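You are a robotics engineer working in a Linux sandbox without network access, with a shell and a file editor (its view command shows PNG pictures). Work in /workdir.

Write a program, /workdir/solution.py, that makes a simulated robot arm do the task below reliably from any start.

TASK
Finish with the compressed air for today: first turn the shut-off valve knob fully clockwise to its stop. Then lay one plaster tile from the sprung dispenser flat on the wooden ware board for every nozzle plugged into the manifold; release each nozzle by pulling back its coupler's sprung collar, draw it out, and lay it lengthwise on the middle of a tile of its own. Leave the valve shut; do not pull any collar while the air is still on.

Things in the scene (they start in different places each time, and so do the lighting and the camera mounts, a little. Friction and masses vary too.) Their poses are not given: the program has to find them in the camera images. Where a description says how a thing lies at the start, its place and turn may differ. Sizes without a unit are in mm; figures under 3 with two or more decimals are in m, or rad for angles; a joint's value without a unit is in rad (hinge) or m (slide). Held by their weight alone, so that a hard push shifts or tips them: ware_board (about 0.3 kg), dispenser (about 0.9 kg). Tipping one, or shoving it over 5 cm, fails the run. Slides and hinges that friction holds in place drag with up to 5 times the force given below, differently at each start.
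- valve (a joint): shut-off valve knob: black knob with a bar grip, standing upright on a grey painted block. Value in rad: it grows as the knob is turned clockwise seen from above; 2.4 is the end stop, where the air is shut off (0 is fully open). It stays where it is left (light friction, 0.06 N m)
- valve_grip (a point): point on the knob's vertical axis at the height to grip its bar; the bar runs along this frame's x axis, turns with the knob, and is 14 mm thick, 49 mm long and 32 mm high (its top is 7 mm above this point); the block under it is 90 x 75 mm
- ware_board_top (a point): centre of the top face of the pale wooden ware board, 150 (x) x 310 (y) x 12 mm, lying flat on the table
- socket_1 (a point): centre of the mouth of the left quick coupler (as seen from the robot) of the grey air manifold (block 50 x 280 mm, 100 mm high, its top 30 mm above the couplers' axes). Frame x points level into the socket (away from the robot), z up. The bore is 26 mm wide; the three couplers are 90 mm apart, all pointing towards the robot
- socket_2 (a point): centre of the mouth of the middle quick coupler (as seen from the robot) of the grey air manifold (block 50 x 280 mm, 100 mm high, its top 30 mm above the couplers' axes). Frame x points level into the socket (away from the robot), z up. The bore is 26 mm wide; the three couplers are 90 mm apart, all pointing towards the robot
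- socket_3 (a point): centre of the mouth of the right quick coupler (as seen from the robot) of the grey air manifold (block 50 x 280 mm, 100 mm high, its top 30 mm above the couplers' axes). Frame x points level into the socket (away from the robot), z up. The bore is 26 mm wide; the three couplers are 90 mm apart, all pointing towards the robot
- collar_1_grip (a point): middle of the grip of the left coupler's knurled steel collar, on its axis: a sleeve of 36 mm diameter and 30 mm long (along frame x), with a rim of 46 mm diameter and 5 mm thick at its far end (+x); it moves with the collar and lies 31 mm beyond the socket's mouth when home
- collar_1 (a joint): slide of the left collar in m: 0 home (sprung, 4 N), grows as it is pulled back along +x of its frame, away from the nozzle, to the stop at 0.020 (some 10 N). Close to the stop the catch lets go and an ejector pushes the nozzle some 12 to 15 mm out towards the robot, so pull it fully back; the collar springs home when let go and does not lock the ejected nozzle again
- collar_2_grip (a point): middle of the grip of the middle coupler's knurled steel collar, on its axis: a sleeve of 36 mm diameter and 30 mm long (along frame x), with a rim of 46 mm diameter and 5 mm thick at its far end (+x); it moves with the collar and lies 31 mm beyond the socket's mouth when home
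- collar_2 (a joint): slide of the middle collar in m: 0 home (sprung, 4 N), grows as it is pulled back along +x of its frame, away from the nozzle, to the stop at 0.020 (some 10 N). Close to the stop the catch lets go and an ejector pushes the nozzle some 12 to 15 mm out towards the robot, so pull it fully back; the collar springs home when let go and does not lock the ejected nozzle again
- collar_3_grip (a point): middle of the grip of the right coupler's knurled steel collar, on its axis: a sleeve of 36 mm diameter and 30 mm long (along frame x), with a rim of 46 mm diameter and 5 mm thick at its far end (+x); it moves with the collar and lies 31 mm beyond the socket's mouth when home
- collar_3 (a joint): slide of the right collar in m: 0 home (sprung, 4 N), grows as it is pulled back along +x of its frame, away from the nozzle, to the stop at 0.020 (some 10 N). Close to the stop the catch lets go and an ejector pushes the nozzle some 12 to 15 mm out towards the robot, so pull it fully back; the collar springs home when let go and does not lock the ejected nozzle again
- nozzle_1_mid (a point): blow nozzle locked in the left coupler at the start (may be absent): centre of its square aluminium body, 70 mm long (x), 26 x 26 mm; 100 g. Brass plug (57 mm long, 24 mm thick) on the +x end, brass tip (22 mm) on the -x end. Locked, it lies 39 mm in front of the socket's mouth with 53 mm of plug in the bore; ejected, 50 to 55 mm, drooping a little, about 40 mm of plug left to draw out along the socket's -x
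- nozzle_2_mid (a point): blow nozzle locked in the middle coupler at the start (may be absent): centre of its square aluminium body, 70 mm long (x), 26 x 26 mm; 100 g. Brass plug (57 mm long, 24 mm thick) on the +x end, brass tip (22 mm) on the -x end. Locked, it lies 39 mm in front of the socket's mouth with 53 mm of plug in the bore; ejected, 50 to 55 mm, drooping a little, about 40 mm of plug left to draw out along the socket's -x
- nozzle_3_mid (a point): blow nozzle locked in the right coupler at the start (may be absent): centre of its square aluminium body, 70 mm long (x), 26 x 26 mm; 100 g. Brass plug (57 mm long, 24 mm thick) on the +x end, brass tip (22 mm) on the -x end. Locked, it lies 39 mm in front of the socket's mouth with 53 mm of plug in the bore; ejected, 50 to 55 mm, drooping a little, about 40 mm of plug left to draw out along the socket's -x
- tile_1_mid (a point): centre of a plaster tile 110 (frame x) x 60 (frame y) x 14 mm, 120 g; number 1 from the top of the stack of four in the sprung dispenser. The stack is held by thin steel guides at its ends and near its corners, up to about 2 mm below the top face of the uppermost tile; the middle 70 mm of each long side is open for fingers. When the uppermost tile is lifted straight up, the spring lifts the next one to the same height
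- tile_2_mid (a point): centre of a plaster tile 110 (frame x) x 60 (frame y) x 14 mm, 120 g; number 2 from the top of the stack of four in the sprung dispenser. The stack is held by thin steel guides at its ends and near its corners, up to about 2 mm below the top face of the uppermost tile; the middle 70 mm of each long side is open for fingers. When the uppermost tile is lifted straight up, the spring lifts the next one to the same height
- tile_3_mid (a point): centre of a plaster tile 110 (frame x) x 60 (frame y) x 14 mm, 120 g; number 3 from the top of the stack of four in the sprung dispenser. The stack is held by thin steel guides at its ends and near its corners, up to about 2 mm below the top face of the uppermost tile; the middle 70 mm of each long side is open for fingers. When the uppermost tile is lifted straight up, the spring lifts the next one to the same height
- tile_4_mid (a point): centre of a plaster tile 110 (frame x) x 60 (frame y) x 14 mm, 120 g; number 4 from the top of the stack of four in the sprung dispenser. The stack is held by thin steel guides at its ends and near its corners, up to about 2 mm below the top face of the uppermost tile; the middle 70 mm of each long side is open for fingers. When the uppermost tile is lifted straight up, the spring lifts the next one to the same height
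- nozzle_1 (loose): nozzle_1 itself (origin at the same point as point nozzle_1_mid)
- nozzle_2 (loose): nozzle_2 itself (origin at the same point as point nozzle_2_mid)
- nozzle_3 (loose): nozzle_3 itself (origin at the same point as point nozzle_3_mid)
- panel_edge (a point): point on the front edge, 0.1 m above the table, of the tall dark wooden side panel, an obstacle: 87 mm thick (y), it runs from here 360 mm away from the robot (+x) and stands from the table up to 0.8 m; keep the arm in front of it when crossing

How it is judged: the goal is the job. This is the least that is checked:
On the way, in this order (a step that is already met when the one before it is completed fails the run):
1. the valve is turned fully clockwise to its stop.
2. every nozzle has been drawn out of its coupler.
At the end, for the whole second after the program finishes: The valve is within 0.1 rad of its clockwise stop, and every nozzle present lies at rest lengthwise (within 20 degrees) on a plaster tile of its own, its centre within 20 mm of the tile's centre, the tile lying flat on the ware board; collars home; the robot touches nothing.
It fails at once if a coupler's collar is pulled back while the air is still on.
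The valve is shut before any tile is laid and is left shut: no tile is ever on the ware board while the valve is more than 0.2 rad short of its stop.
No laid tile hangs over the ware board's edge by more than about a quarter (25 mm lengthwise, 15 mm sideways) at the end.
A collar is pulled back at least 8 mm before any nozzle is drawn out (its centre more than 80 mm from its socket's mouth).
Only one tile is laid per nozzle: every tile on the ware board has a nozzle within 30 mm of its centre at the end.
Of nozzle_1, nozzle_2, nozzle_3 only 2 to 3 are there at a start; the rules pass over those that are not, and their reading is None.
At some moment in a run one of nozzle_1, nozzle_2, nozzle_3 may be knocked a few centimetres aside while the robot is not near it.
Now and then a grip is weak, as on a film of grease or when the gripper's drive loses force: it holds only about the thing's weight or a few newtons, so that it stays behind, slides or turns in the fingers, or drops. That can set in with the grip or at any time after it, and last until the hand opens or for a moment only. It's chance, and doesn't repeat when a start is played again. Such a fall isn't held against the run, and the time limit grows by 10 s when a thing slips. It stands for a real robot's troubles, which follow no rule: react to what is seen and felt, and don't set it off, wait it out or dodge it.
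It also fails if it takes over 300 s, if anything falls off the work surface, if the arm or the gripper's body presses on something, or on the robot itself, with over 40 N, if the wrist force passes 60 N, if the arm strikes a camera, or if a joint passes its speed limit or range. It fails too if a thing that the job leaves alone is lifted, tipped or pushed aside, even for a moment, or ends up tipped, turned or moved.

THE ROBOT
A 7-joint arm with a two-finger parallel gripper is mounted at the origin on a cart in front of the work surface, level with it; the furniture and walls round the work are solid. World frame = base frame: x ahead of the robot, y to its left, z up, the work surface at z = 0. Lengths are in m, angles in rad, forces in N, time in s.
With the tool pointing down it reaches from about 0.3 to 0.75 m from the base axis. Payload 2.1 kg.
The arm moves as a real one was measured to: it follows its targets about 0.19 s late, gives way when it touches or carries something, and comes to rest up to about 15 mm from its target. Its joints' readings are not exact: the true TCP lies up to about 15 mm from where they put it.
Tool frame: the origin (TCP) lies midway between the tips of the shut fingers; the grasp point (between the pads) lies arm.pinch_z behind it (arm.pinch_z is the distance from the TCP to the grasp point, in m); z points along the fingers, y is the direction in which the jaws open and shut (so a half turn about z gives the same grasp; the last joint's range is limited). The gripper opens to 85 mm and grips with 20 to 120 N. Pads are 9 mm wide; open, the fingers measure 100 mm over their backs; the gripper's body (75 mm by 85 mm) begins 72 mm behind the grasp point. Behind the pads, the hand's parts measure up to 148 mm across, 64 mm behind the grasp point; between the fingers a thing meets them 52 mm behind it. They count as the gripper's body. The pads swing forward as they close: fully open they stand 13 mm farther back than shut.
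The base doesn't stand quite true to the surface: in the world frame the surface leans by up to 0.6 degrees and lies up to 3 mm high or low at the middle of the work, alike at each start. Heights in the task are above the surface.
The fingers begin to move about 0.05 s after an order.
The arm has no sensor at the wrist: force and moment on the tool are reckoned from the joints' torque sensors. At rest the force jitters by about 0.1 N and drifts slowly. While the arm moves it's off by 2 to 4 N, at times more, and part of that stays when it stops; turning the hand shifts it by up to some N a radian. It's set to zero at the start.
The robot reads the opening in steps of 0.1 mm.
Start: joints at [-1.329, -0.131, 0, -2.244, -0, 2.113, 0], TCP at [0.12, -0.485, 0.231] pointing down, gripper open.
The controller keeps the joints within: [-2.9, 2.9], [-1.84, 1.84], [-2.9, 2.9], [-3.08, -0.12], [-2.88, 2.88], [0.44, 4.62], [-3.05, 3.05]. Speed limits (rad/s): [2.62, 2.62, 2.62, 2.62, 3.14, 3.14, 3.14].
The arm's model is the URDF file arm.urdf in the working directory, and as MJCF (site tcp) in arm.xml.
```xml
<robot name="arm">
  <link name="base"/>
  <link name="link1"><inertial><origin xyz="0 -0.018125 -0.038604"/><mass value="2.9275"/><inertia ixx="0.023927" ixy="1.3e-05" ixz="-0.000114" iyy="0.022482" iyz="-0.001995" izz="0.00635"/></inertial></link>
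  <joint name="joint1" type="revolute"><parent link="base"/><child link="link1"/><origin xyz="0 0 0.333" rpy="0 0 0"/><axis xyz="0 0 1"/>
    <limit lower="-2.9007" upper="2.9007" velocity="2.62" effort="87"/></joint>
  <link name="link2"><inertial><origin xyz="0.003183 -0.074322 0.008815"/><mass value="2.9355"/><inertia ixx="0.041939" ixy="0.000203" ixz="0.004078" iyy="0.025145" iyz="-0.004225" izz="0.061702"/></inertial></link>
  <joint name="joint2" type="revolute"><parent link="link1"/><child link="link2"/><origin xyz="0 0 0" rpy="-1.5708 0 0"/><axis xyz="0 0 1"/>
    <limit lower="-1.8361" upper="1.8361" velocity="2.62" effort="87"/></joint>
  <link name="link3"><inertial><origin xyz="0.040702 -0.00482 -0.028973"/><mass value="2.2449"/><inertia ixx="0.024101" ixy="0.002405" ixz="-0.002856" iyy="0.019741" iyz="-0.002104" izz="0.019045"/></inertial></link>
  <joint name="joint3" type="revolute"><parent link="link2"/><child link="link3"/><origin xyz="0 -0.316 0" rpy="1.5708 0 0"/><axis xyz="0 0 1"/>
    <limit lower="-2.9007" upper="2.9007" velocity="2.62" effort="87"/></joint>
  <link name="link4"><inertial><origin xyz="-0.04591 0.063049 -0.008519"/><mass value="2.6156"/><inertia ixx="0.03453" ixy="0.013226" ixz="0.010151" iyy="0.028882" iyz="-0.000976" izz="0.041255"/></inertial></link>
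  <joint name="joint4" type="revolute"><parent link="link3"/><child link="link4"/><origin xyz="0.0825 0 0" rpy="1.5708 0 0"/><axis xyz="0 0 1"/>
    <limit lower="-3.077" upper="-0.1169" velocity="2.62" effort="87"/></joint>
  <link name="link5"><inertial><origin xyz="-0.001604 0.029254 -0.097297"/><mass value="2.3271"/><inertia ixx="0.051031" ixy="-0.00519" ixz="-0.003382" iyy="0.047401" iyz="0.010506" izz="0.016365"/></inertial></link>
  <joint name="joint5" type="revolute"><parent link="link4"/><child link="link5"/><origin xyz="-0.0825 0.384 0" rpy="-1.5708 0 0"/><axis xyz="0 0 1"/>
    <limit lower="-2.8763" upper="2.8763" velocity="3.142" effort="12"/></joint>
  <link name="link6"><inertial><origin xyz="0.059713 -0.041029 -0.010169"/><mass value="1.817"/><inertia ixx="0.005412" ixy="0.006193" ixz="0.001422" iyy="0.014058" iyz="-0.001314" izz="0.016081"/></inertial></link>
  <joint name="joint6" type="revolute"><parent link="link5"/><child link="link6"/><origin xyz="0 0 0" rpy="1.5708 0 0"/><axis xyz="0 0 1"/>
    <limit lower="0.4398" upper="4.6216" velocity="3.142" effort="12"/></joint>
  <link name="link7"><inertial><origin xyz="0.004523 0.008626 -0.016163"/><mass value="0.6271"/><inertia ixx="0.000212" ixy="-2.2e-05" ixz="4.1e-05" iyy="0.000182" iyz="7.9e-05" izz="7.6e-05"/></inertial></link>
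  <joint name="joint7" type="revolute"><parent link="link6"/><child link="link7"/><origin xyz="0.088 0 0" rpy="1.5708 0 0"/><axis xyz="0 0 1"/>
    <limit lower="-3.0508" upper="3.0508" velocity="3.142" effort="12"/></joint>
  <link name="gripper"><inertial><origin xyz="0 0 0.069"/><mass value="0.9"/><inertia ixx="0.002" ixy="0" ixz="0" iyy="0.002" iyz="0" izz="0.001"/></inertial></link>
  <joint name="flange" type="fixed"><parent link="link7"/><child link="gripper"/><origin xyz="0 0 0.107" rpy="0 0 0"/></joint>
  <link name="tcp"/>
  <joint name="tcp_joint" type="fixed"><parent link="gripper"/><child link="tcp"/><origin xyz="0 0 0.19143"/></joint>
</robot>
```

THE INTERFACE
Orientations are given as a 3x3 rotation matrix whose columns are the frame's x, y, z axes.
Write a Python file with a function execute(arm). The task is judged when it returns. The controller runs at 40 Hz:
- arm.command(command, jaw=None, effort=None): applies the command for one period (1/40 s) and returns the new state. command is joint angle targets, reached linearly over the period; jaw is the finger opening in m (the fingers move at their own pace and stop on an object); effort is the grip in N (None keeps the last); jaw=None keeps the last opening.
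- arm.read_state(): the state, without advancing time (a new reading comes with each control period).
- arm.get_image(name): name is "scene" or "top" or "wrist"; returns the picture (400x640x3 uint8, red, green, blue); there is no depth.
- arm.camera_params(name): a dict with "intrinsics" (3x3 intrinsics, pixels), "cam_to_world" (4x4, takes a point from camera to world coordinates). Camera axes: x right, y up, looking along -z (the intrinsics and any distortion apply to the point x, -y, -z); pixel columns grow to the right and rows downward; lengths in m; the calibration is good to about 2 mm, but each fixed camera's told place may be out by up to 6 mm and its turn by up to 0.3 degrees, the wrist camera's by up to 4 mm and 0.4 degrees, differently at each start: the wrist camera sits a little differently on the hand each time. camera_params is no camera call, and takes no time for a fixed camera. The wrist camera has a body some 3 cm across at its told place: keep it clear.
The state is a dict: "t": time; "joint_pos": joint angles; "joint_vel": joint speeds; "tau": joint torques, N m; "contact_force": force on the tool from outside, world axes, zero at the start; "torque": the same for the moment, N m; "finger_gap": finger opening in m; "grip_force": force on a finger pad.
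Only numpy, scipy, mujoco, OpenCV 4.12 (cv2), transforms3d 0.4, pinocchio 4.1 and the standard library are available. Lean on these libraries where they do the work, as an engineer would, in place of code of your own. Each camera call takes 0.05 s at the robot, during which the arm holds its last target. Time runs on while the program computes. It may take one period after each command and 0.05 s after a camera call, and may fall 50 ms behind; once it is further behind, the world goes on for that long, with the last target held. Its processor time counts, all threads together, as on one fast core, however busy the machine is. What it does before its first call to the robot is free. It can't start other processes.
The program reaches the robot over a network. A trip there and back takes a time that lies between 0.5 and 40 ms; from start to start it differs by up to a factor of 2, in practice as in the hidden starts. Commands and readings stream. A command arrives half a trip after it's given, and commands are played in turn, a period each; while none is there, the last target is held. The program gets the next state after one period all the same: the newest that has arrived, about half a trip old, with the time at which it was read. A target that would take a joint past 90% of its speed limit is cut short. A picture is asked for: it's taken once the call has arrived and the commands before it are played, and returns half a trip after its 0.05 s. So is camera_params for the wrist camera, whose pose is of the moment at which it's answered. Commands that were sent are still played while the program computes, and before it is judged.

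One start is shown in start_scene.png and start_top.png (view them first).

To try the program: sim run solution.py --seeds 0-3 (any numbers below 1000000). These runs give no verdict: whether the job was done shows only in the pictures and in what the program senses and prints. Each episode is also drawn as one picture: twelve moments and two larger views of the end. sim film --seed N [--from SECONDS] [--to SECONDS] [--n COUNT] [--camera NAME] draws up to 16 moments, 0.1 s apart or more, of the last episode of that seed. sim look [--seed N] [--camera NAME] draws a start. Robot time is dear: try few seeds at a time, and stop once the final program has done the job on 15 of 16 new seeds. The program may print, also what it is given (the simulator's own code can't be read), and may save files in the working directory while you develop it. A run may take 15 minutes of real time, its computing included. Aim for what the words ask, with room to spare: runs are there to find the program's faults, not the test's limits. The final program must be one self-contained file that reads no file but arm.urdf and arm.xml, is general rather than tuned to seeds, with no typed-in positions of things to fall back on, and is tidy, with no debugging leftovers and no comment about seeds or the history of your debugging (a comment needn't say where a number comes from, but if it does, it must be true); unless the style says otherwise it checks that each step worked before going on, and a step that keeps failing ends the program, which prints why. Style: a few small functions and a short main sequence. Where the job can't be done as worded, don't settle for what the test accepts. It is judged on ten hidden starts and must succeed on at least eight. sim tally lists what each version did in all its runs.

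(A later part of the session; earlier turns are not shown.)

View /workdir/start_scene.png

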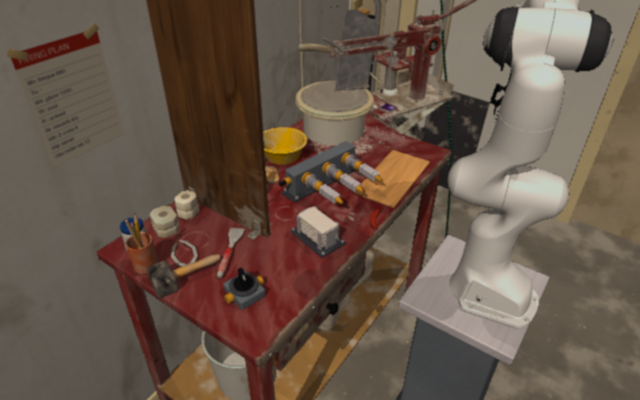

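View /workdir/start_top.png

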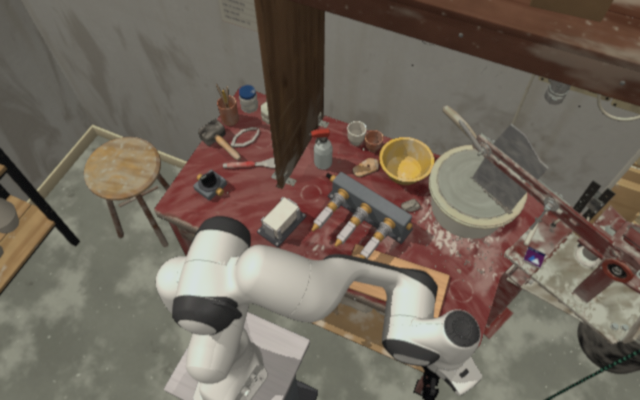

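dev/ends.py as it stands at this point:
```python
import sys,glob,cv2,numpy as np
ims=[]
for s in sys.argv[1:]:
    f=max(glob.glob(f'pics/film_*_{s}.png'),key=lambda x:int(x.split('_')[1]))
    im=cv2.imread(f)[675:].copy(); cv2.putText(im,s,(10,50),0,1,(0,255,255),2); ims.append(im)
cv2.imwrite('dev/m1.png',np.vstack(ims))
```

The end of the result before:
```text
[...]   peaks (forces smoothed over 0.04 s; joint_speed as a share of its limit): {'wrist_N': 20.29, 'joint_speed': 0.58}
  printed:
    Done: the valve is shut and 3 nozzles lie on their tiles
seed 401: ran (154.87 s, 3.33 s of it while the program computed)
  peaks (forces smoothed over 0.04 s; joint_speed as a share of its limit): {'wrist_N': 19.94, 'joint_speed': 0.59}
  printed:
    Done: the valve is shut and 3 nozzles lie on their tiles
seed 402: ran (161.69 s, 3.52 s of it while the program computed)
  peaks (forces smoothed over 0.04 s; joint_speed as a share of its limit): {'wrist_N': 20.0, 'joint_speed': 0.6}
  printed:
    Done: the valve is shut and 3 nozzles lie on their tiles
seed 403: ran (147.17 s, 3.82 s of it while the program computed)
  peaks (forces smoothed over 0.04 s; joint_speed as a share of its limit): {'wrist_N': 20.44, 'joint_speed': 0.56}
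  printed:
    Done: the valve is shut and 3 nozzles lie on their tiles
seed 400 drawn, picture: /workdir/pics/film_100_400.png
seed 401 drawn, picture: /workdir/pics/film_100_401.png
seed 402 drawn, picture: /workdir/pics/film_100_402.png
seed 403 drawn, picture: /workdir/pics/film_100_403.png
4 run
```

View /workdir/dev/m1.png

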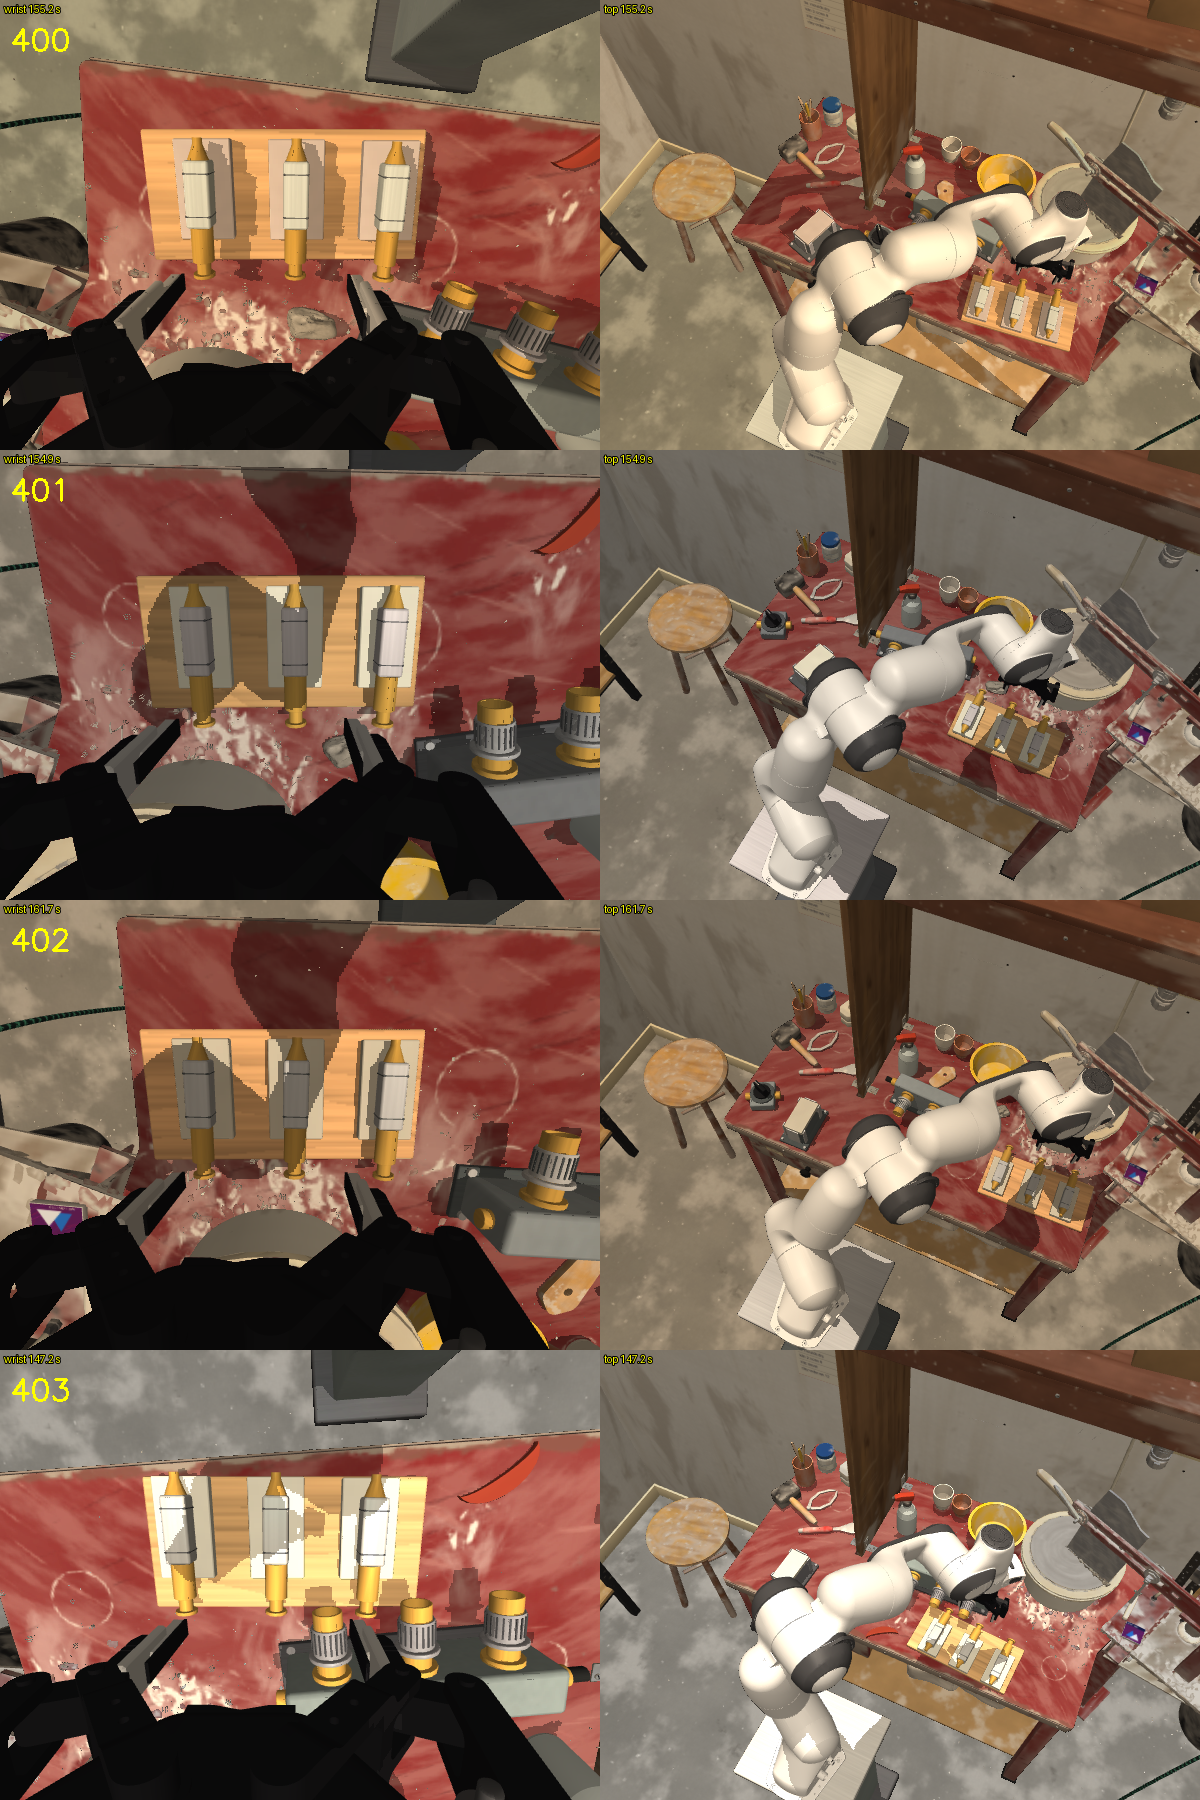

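```bash
cd /workdir && sim run solution.py --seeds 404-407 2>&1 | tee -a dev/val.txt; rm dev/m1.png; python dev/ends.py 404 405 406 407
```

View /workdir/dev/m1.png

```text
seed 404: ran (160.62 s, 3.61 s of it while the program computed)
  peaks (forces smoothed over 0.04 s; joint_speed as a share of its limit): {'wrist_N': 20.07, 'joint_speed': 0.59}
  printed:
    Done: the valve is shut and 3 nozzles lie on their tiles
seed 405: ran (171.43 s, 4.12 s of it while the program computed)
  peaks (forces smoothed over 0.04 s; joint_speed as a share of its limit): {'wrist_N': 20.51, 'joint_speed': 0.55}
  printed:
    lay tile: the load slipped out of the fingers
    lay tile: no stray tile can be picked up, so the dispenser's top one is taken
    Done: the valve is shut and 3 nozzles lie on their tiles
seed 406: ran (107.09 s, 2.67 s of it while the program computed)
  peaks (forces smoothed over 0.04 s; joint_speed as a share of its limit): {'wrist_N': 20.09, 'joint_speed': 0.55}
  printed:
    Done: the valve is shut and 2 nozzles lie on their tiles
seed 407: ran (127.02 s, 4.14 s of it while the program computed)
  peaks (forces smoothed over 0.04 s; joint_speed as a share of its limit): {'wrist_N': 20.65, 'joint_speed': 0.58}
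  printed:
    check board: a nozzle is off its tile
    Done: the valve is shut and 2 nozzles lie on their tiles
seed 404 drawn, picture: /workdir/pics/film_104_404.png
seed 405 drawn, picture: /workdir/pics/film_104_405.png
seed 406 drawn, picture: /workdir/pics/film_104_406.png
seed 407 drawn, picture: /workdir/pics/film_104_407.png
4 run
```

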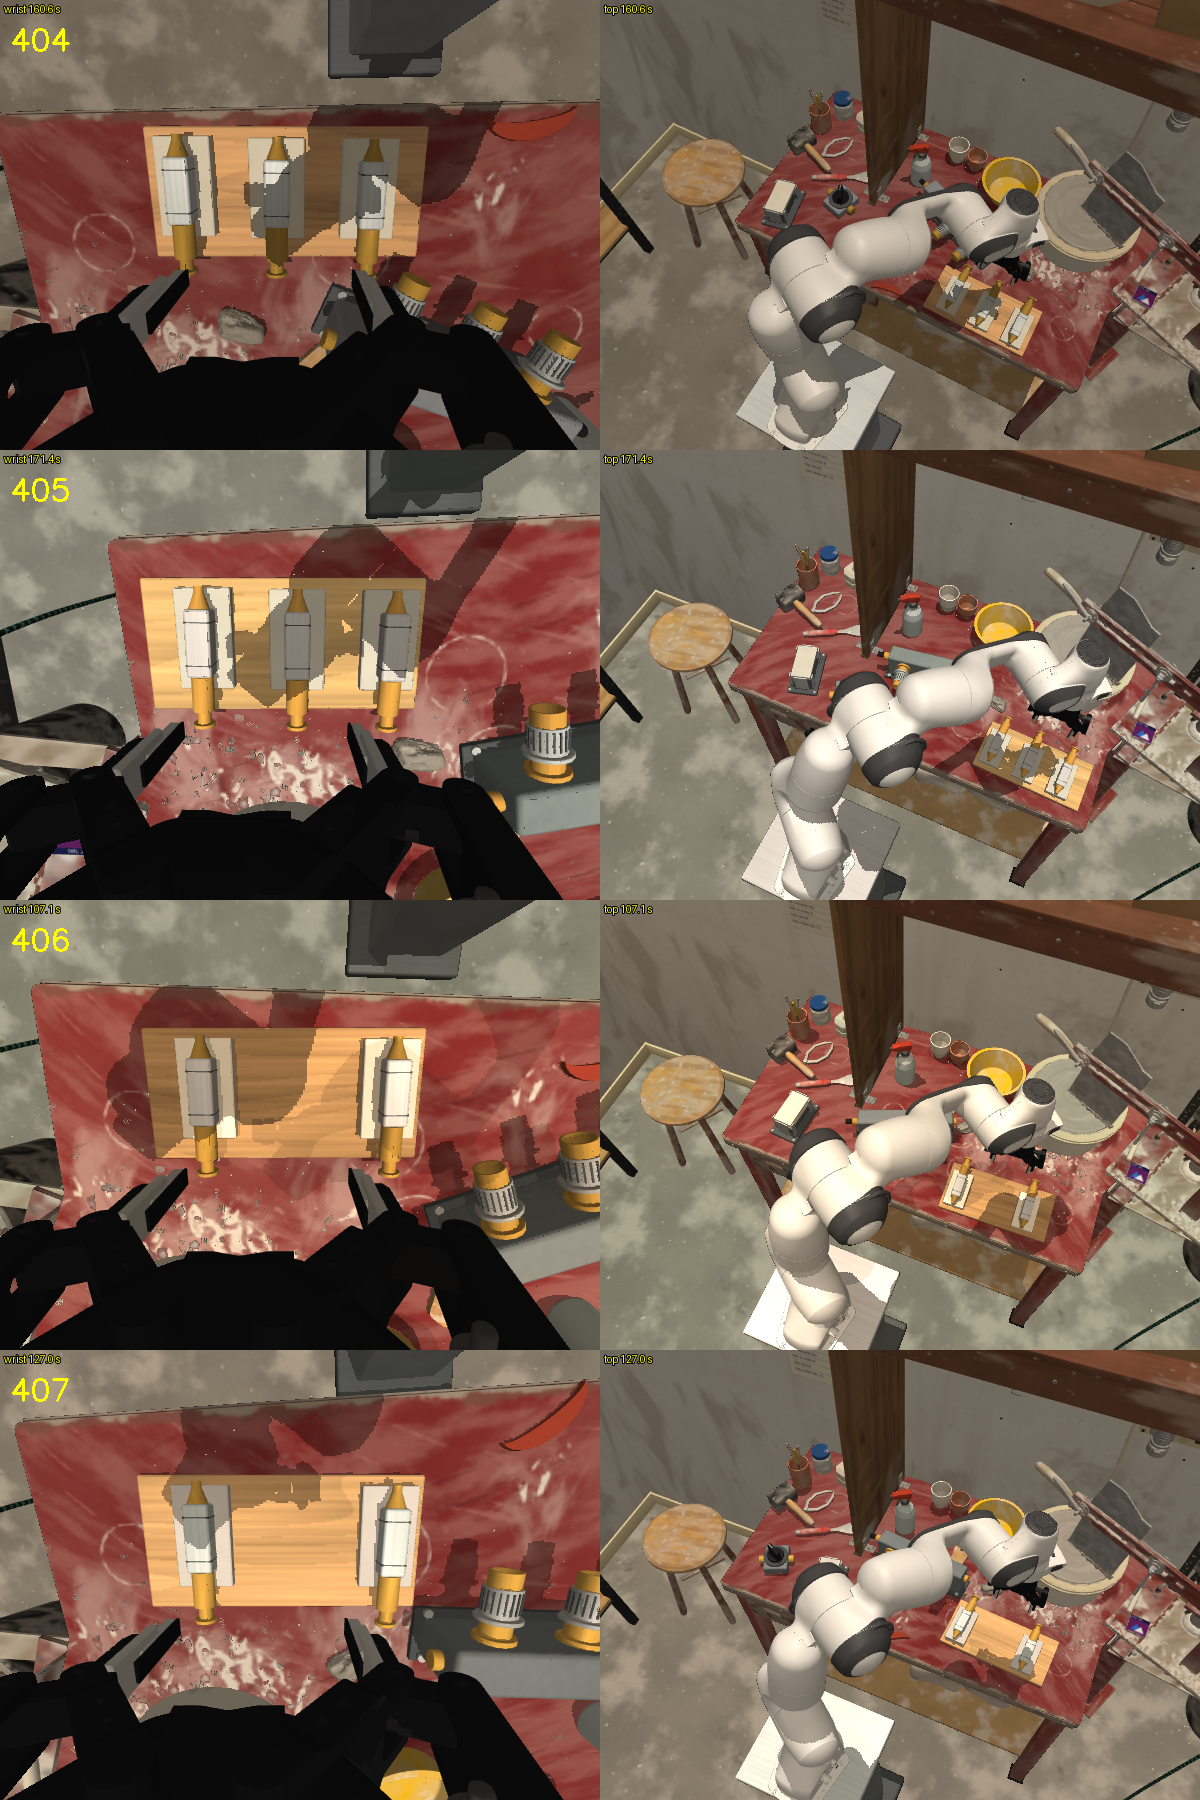

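```bash
cd /workdir && sim run solution.py --seeds 408-411 2>&1 | tee -a dev/val.txt; rm dev/m1.png; python dev/ends.py 408 409 410 411; sim tally | tail -1
```

View /workdir/dev/m1.png

```text
seed 408: ran (116.14 s, 2.68 s of it while the program computed)
  peaks (forces smoothed over 0.04 s; joint_speed as a share of its limit): {'wrist_N': 20.37, 'joint_speed': 0.56}
  printed:
    Done: the valve is shut and 2 nozzles lie on their tiles
seed 409: ran (158.03 s, 3.29 s of it while the program computed)
  peaks (forces smoothed over 0.04 s; joint_speed as a share of its limit): {'wrist_N': 20.07, 'joint_speed': 0.51}
  printed:
    Done: the valve is shut and 3 nozzles lie on their tiles
seed 410: ran (169.77 s, 3.59 s of it while the program computed)
  peaks (forces smoothed over 0.04 s; joint_speed as a share of its limit): {'wrist_N': 20.27, 'joint_speed': 0.58}
  printed:
    Done: the valve is shut and 3 nozzles lie on their tiles
seed 411: ran (111.47 s, 2.76 s of it while the program computed)
  peaks (forces smoothed over 0.04 s; joint_speed as a share of its limit): {'wrist_N': 20.55, 'joint_speed': 0.53}
  printed:
    Done: the valve is shut and 2 nozzles lie on their tiles
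seed 408 drawn, picture: /workdir/pics/film_108_408.png
seed 409 drawn, picture: /workdir/pics/film_108_409.png
seed 410 drawn, picture: /workdir/pics/film_108_410.png
seed 411 drawn, picture: /workdir/pics/film_108_411.png
4 run
version 20, solution.py as it stands: 12 runs, on seeds 400-411; peak wrist force 21 N, highest fall 1 mm, largest shift of a thing to be left alone 0 mm
```

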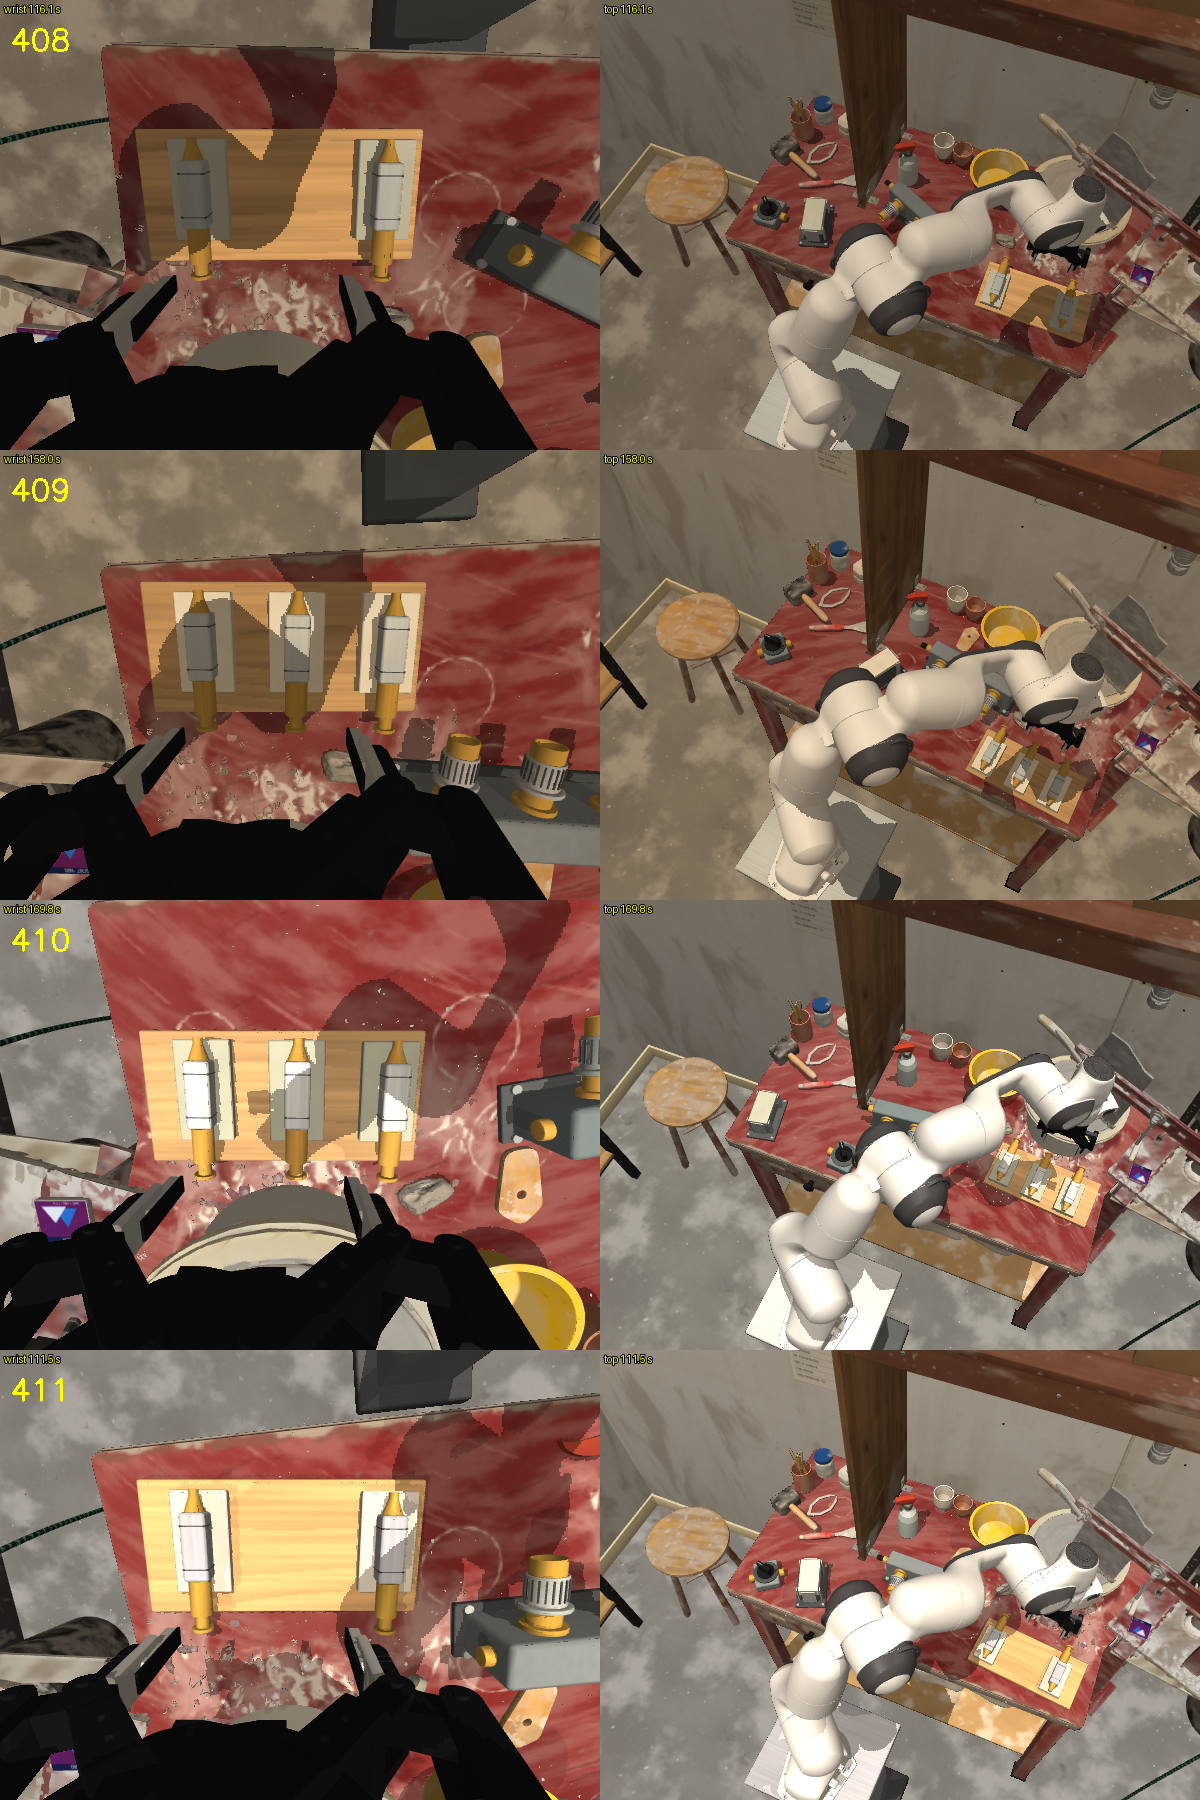

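```bash
cd /workdir && sim run solution.py --seeds 412-415 2>&1 | tee -a dev/val.txt; rm dev/m1.png; python dev/ends.py 412 413 414 415; sim tally
```

View /workdir/dev/m1.png

```text
seed 412: ran (143.94 s, 3.78 s of it while the program computed)
  peaks (forces smoothed over 0.04 s; joint_speed as a share of its limit): {'wrist_N': 20.25, 'joint_speed': 0.57}
  printed:
    Done: the valve is shut and 3 nozzles lie on their tiles
seed 413: ran (154.97 s, 3.45 s of it while the program computed)
  peaks (forces smoothed over 0.04 s; joint_speed as a share of its limit): {'wrist_N': 19.85, 'joint_speed': 0.57}
  printed:
    Done: the valve is shut and 3 nozzles lie on their tiles
seed 414: ran (155.47 s, 3.7 s of it while the program computed)
  peaks (forces smoothed over 0.04 s; joint_speed as a share of its limit): {'wrist_N': 20.2, 'joint_speed': 0.57}
  printed:
    Done: the valve is shut and 3 nozzles lie on their tiles
seed 415: ran (114.17 s, 2.75 s of it while the program computed)
  peaks (forces smoothed over 0.04 s; joint_speed as a share of its limit): {'wrist_N': 21.01, 'joint_speed': 0.59}
  printed:
    Done: the valve is shut and 2 nozzles lie on their tiles
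seed 412 drawn, picture: /workdir/pics/film_112_412.png
seed 413 drawn, picture: /workdir/pics/film_112_413.png
seed 414 drawn, picture: /workdir/pics/film_112_414.png
seed 415 drawn, picture: /workdir/pics/film_112_415.png
4 run
versions 1-8: 58 runs
version 9, dev/logged.py: 4 runs, on seeds 2-3,9,16; peak wrist force 22 N, highest fall 1 mm, largest shift of a thing to be left alone 0 mm
version 10, dev/logged.py: 4 runs, on seeds 1-2,7,16; peak wrist force 22 N, highest fall 635 mm, largest shift of a thing to be left alone 0 mm
version 11, dev/logged.py: 2 runs, on seeds 7,16; peak wrist force 22 N, highest fall 83 mm, largest shift of a thing to be left alone 0 mm
version 12, solution.py: 12 runs, on seeds 100-111; peak wrist force 21 N, highest fall 1 mm, largest shift of a thing to be left alone 0 mm
version 13, dev/logged.py: 1 runs, on seeds 111; peak wrist force 20 N, highest fall 0 mm, largest shift of a thing to be left alone 0 mm
version 14, solution.py: 4 runs, on seeds 200-203; peak wrist force 21 N, highest fall 0 mm, largest shift of a thing to be left alone 0 mm
version 15, dev/logged.py: 1 runs, on seeds 203; peak wrist force 0 N, highest fall 0 mm, largest shift of a thing to be left alone 0 mm
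version 16, dev/logged.py: 2 runs, on seeds 38,203; peak wrist force 20 N, highest fall 0 mm, largest shift of a thing to be left alone 0 mm
version 17, solution.py: 4 runs, on seeds 300-303; peak wrist force 22 N, highest fall 23 mm, largest shift of a thing to be left alone 2 mm
version 18, dev/logged.py: 1 runs, on seeds 301; peak wrist force 20 N, highest fall 26 mm, largest shift of a thing to be left alone 12 mm
version 19, dev/logged.py: 3 runs, on seeds 17,23,301; peak wrist force 20 N, highest fall 0 mm, largest shift of a thing to be left alone 1 mm
version 20, solution.py as it stands: 16 runs, on seeds 400-415; peak wrist force 21 N, highest fall 1 mm, largest shift of a thing to be left alone 0 mm
```

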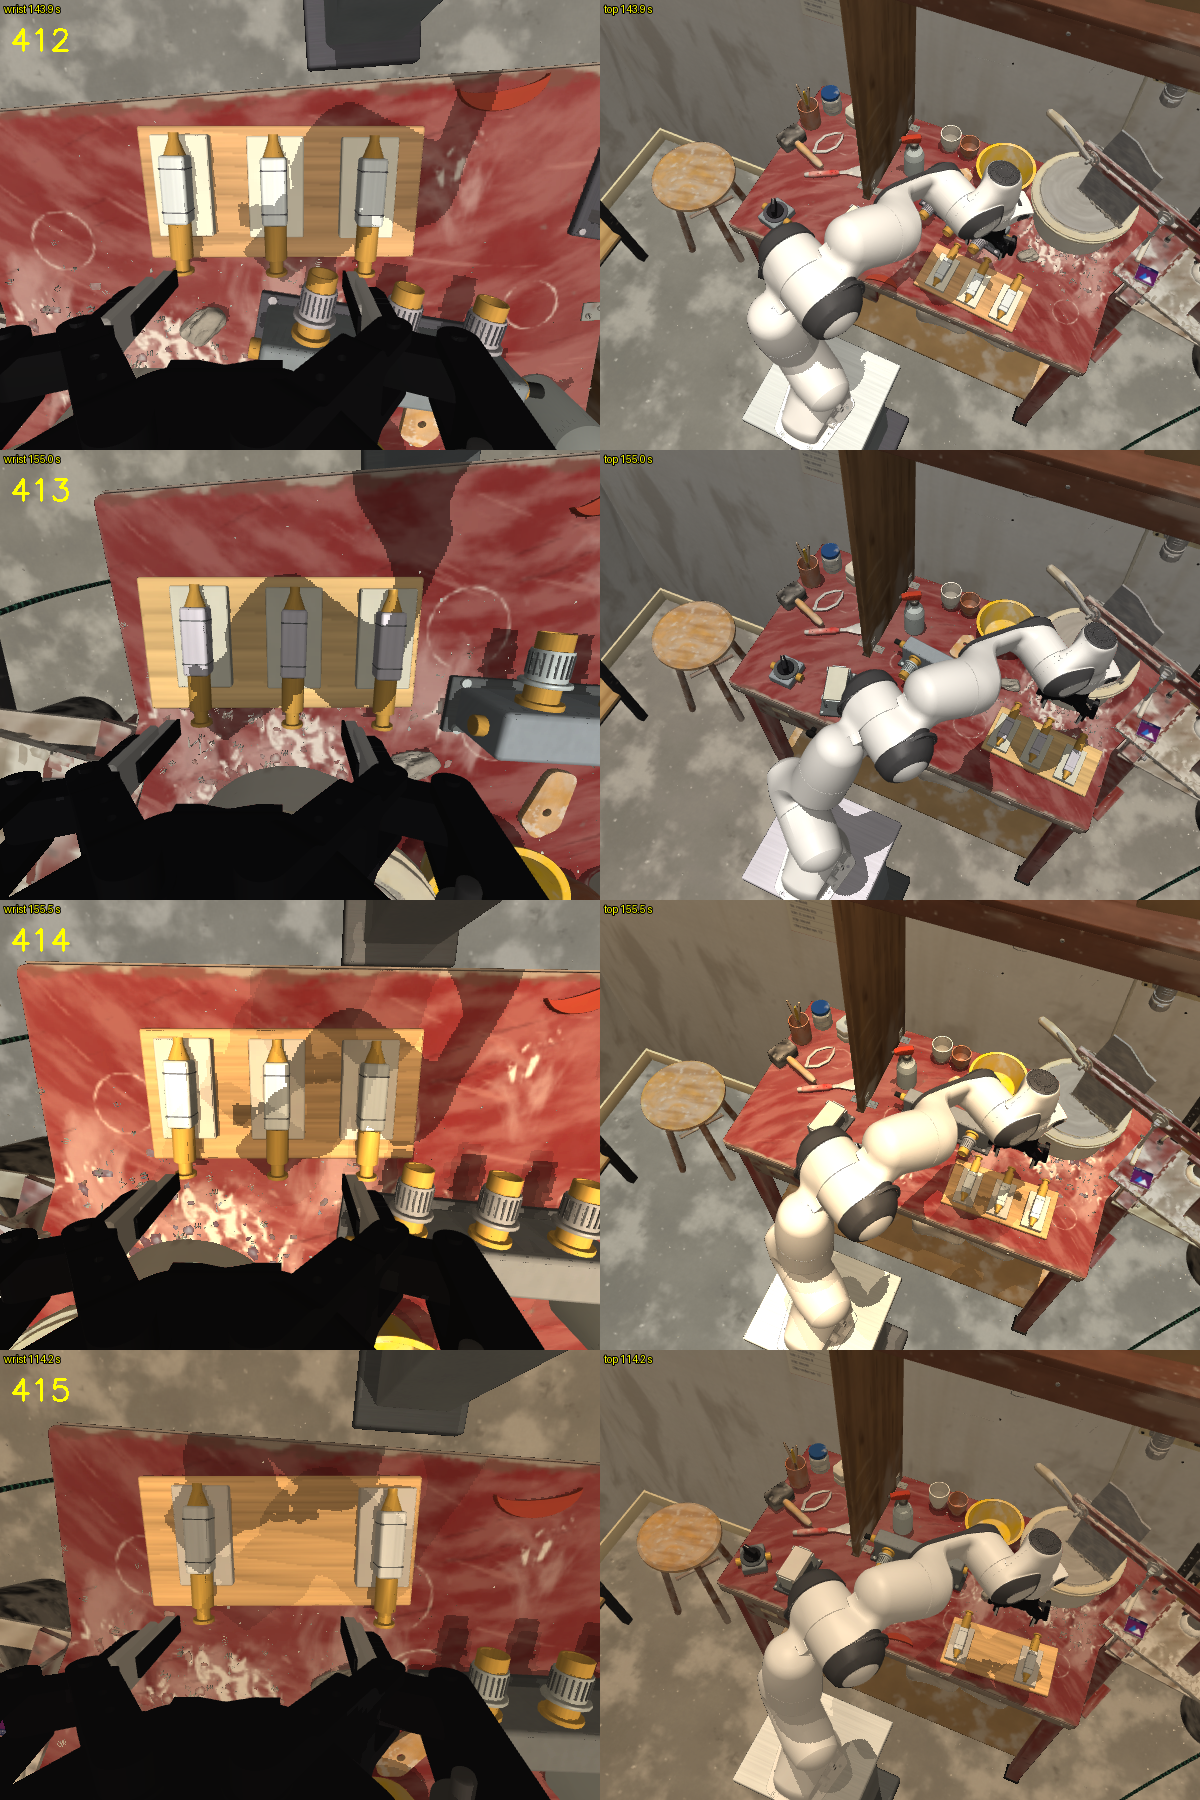

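```bash
cd /workdir && for s in 406 407 408 411 415; do sim film --seed $s --from 4.8 --to 5.6 --n 4 --camera wrist; done; sim film --seed 407 --from 58 --to 82 --n 16 --camera wrist; sim film --seed 405 --from 24 --to 84 --n 16 --camera scene; python - <<'P'
import glob,cv2,numpy as np
def f(s,k=-1): return sorted(glob.glob(f'pics/part_*_{s}.png'),key=lambda x:int(x.split('_')[1]))[k]
ims=[cv2.resize(cv2.imread(f(s,0))[:450,600:],(400,300)) for s in (406,407,408,411,415)]
cv2.imwrite('dev/m0.png',np.hstack(ims)); cv2.imwrite('dev/m1.png',np.hstack([cv2.imread(f(407)),cv2.imread(f(405))]))
P
md5sum solution.py; wc -l solution.py; grep -n -i -E "seed|debug|todo|open\(|pickle" solution.py
```

View /workdir/dev/m0.png

View /workdir/dev/m1.png

```text
picture: /workdir/pics/part_9_406.png
picture: /workdir/pics/part_10_407.png
picture: /workdir/pics/part_11_408.png
picture: /workdir/pics/part_12_411.png
picture: /workdir/pics/part_13_415.png
picture: /workdir/pics/part_14_407.png
picture: /workdir/pics/part_15_405.png
ddf91d382c0c9c06df33c6c76e907595  solution.py
739 solution.py
```

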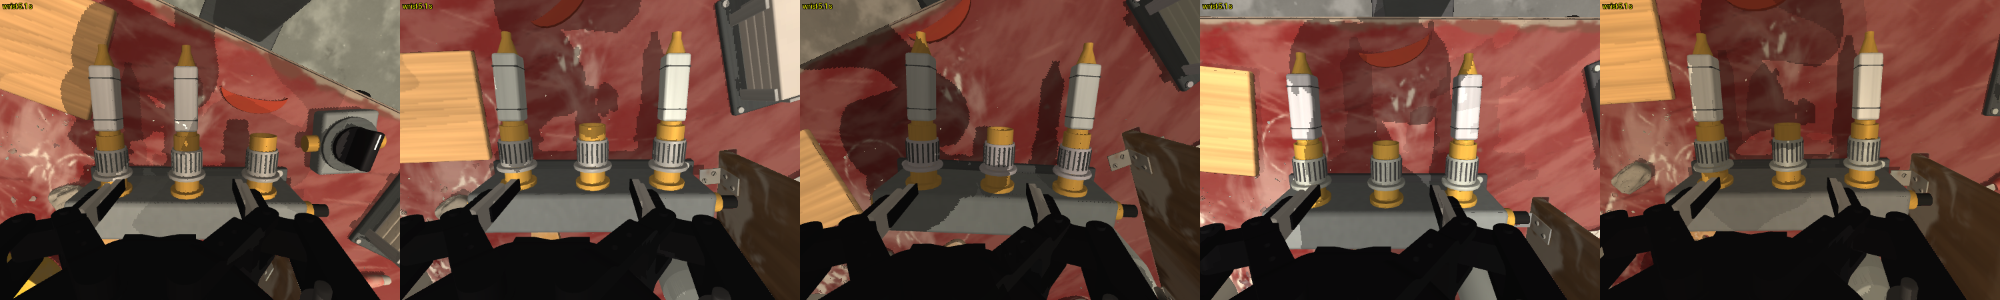

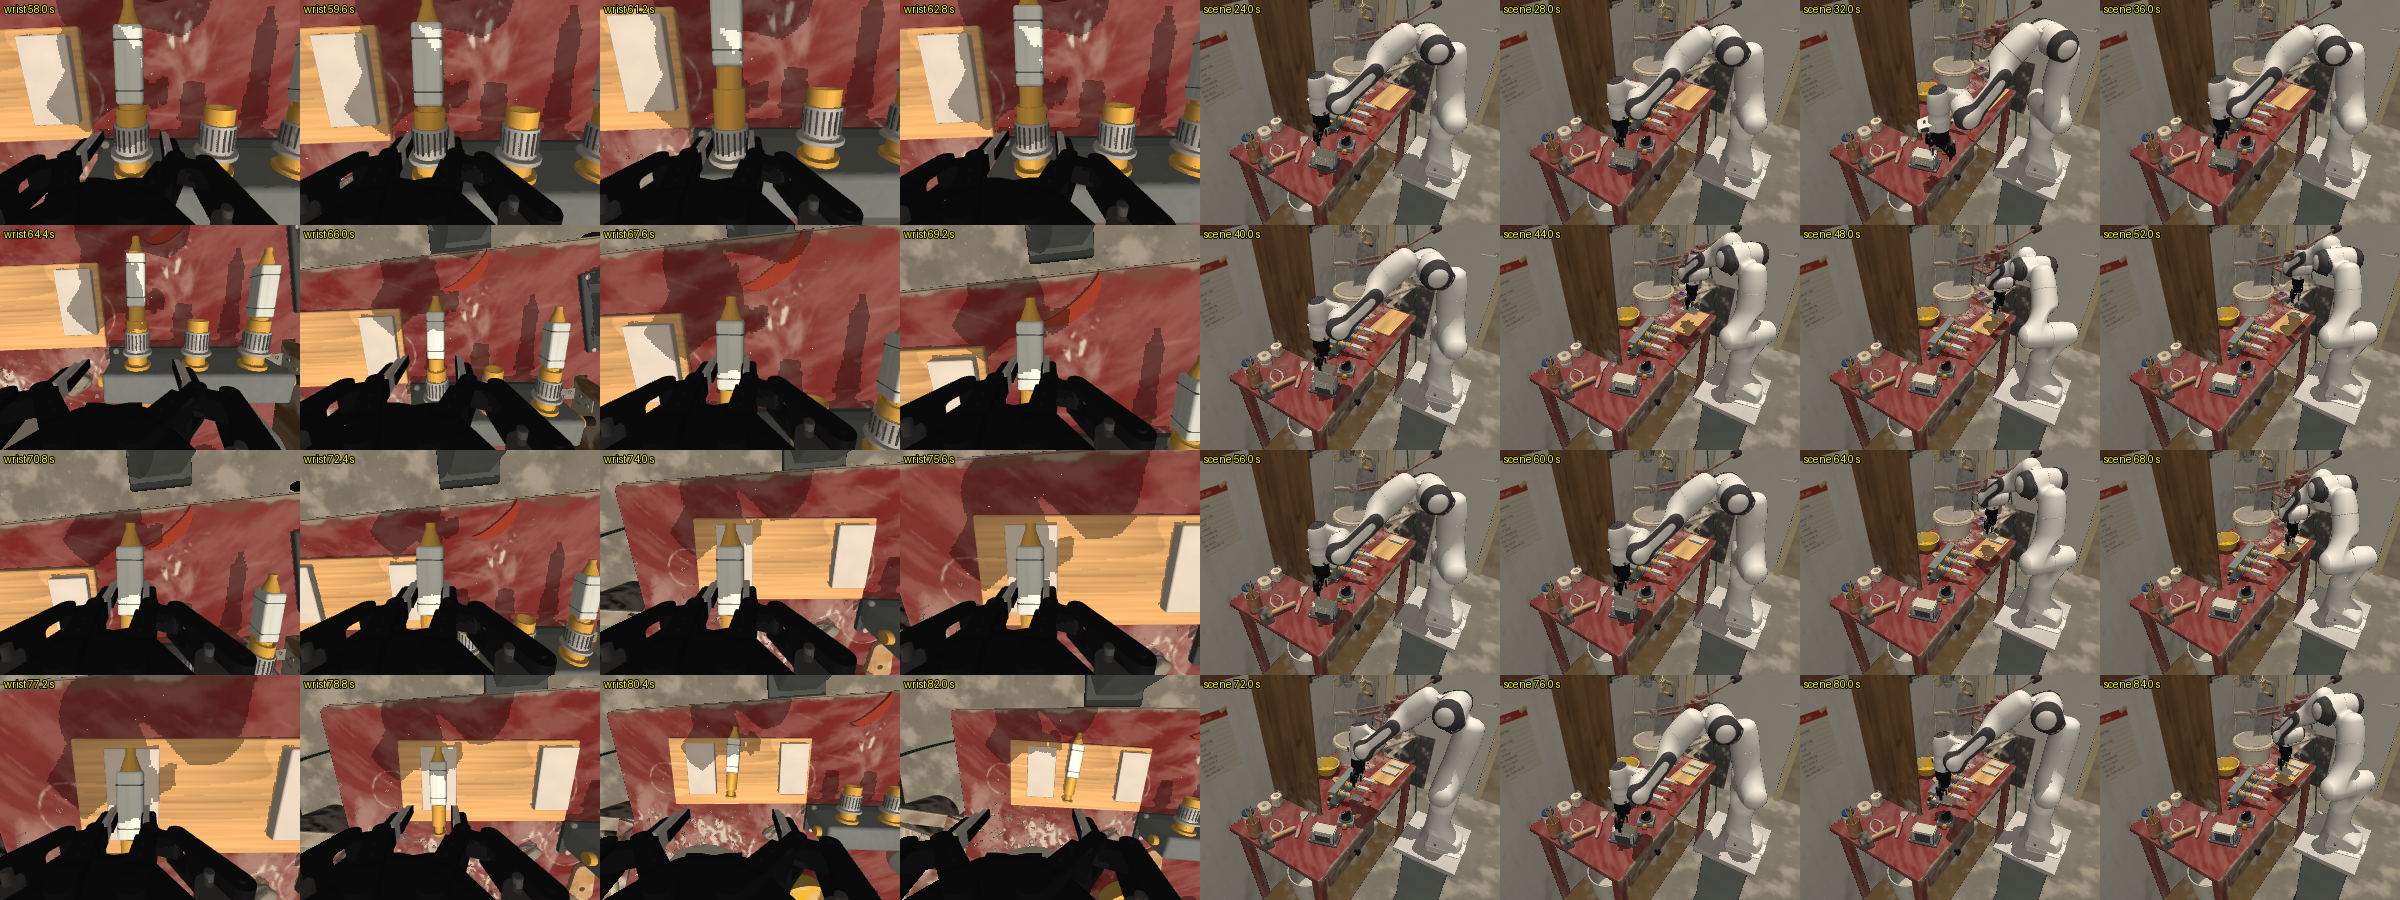

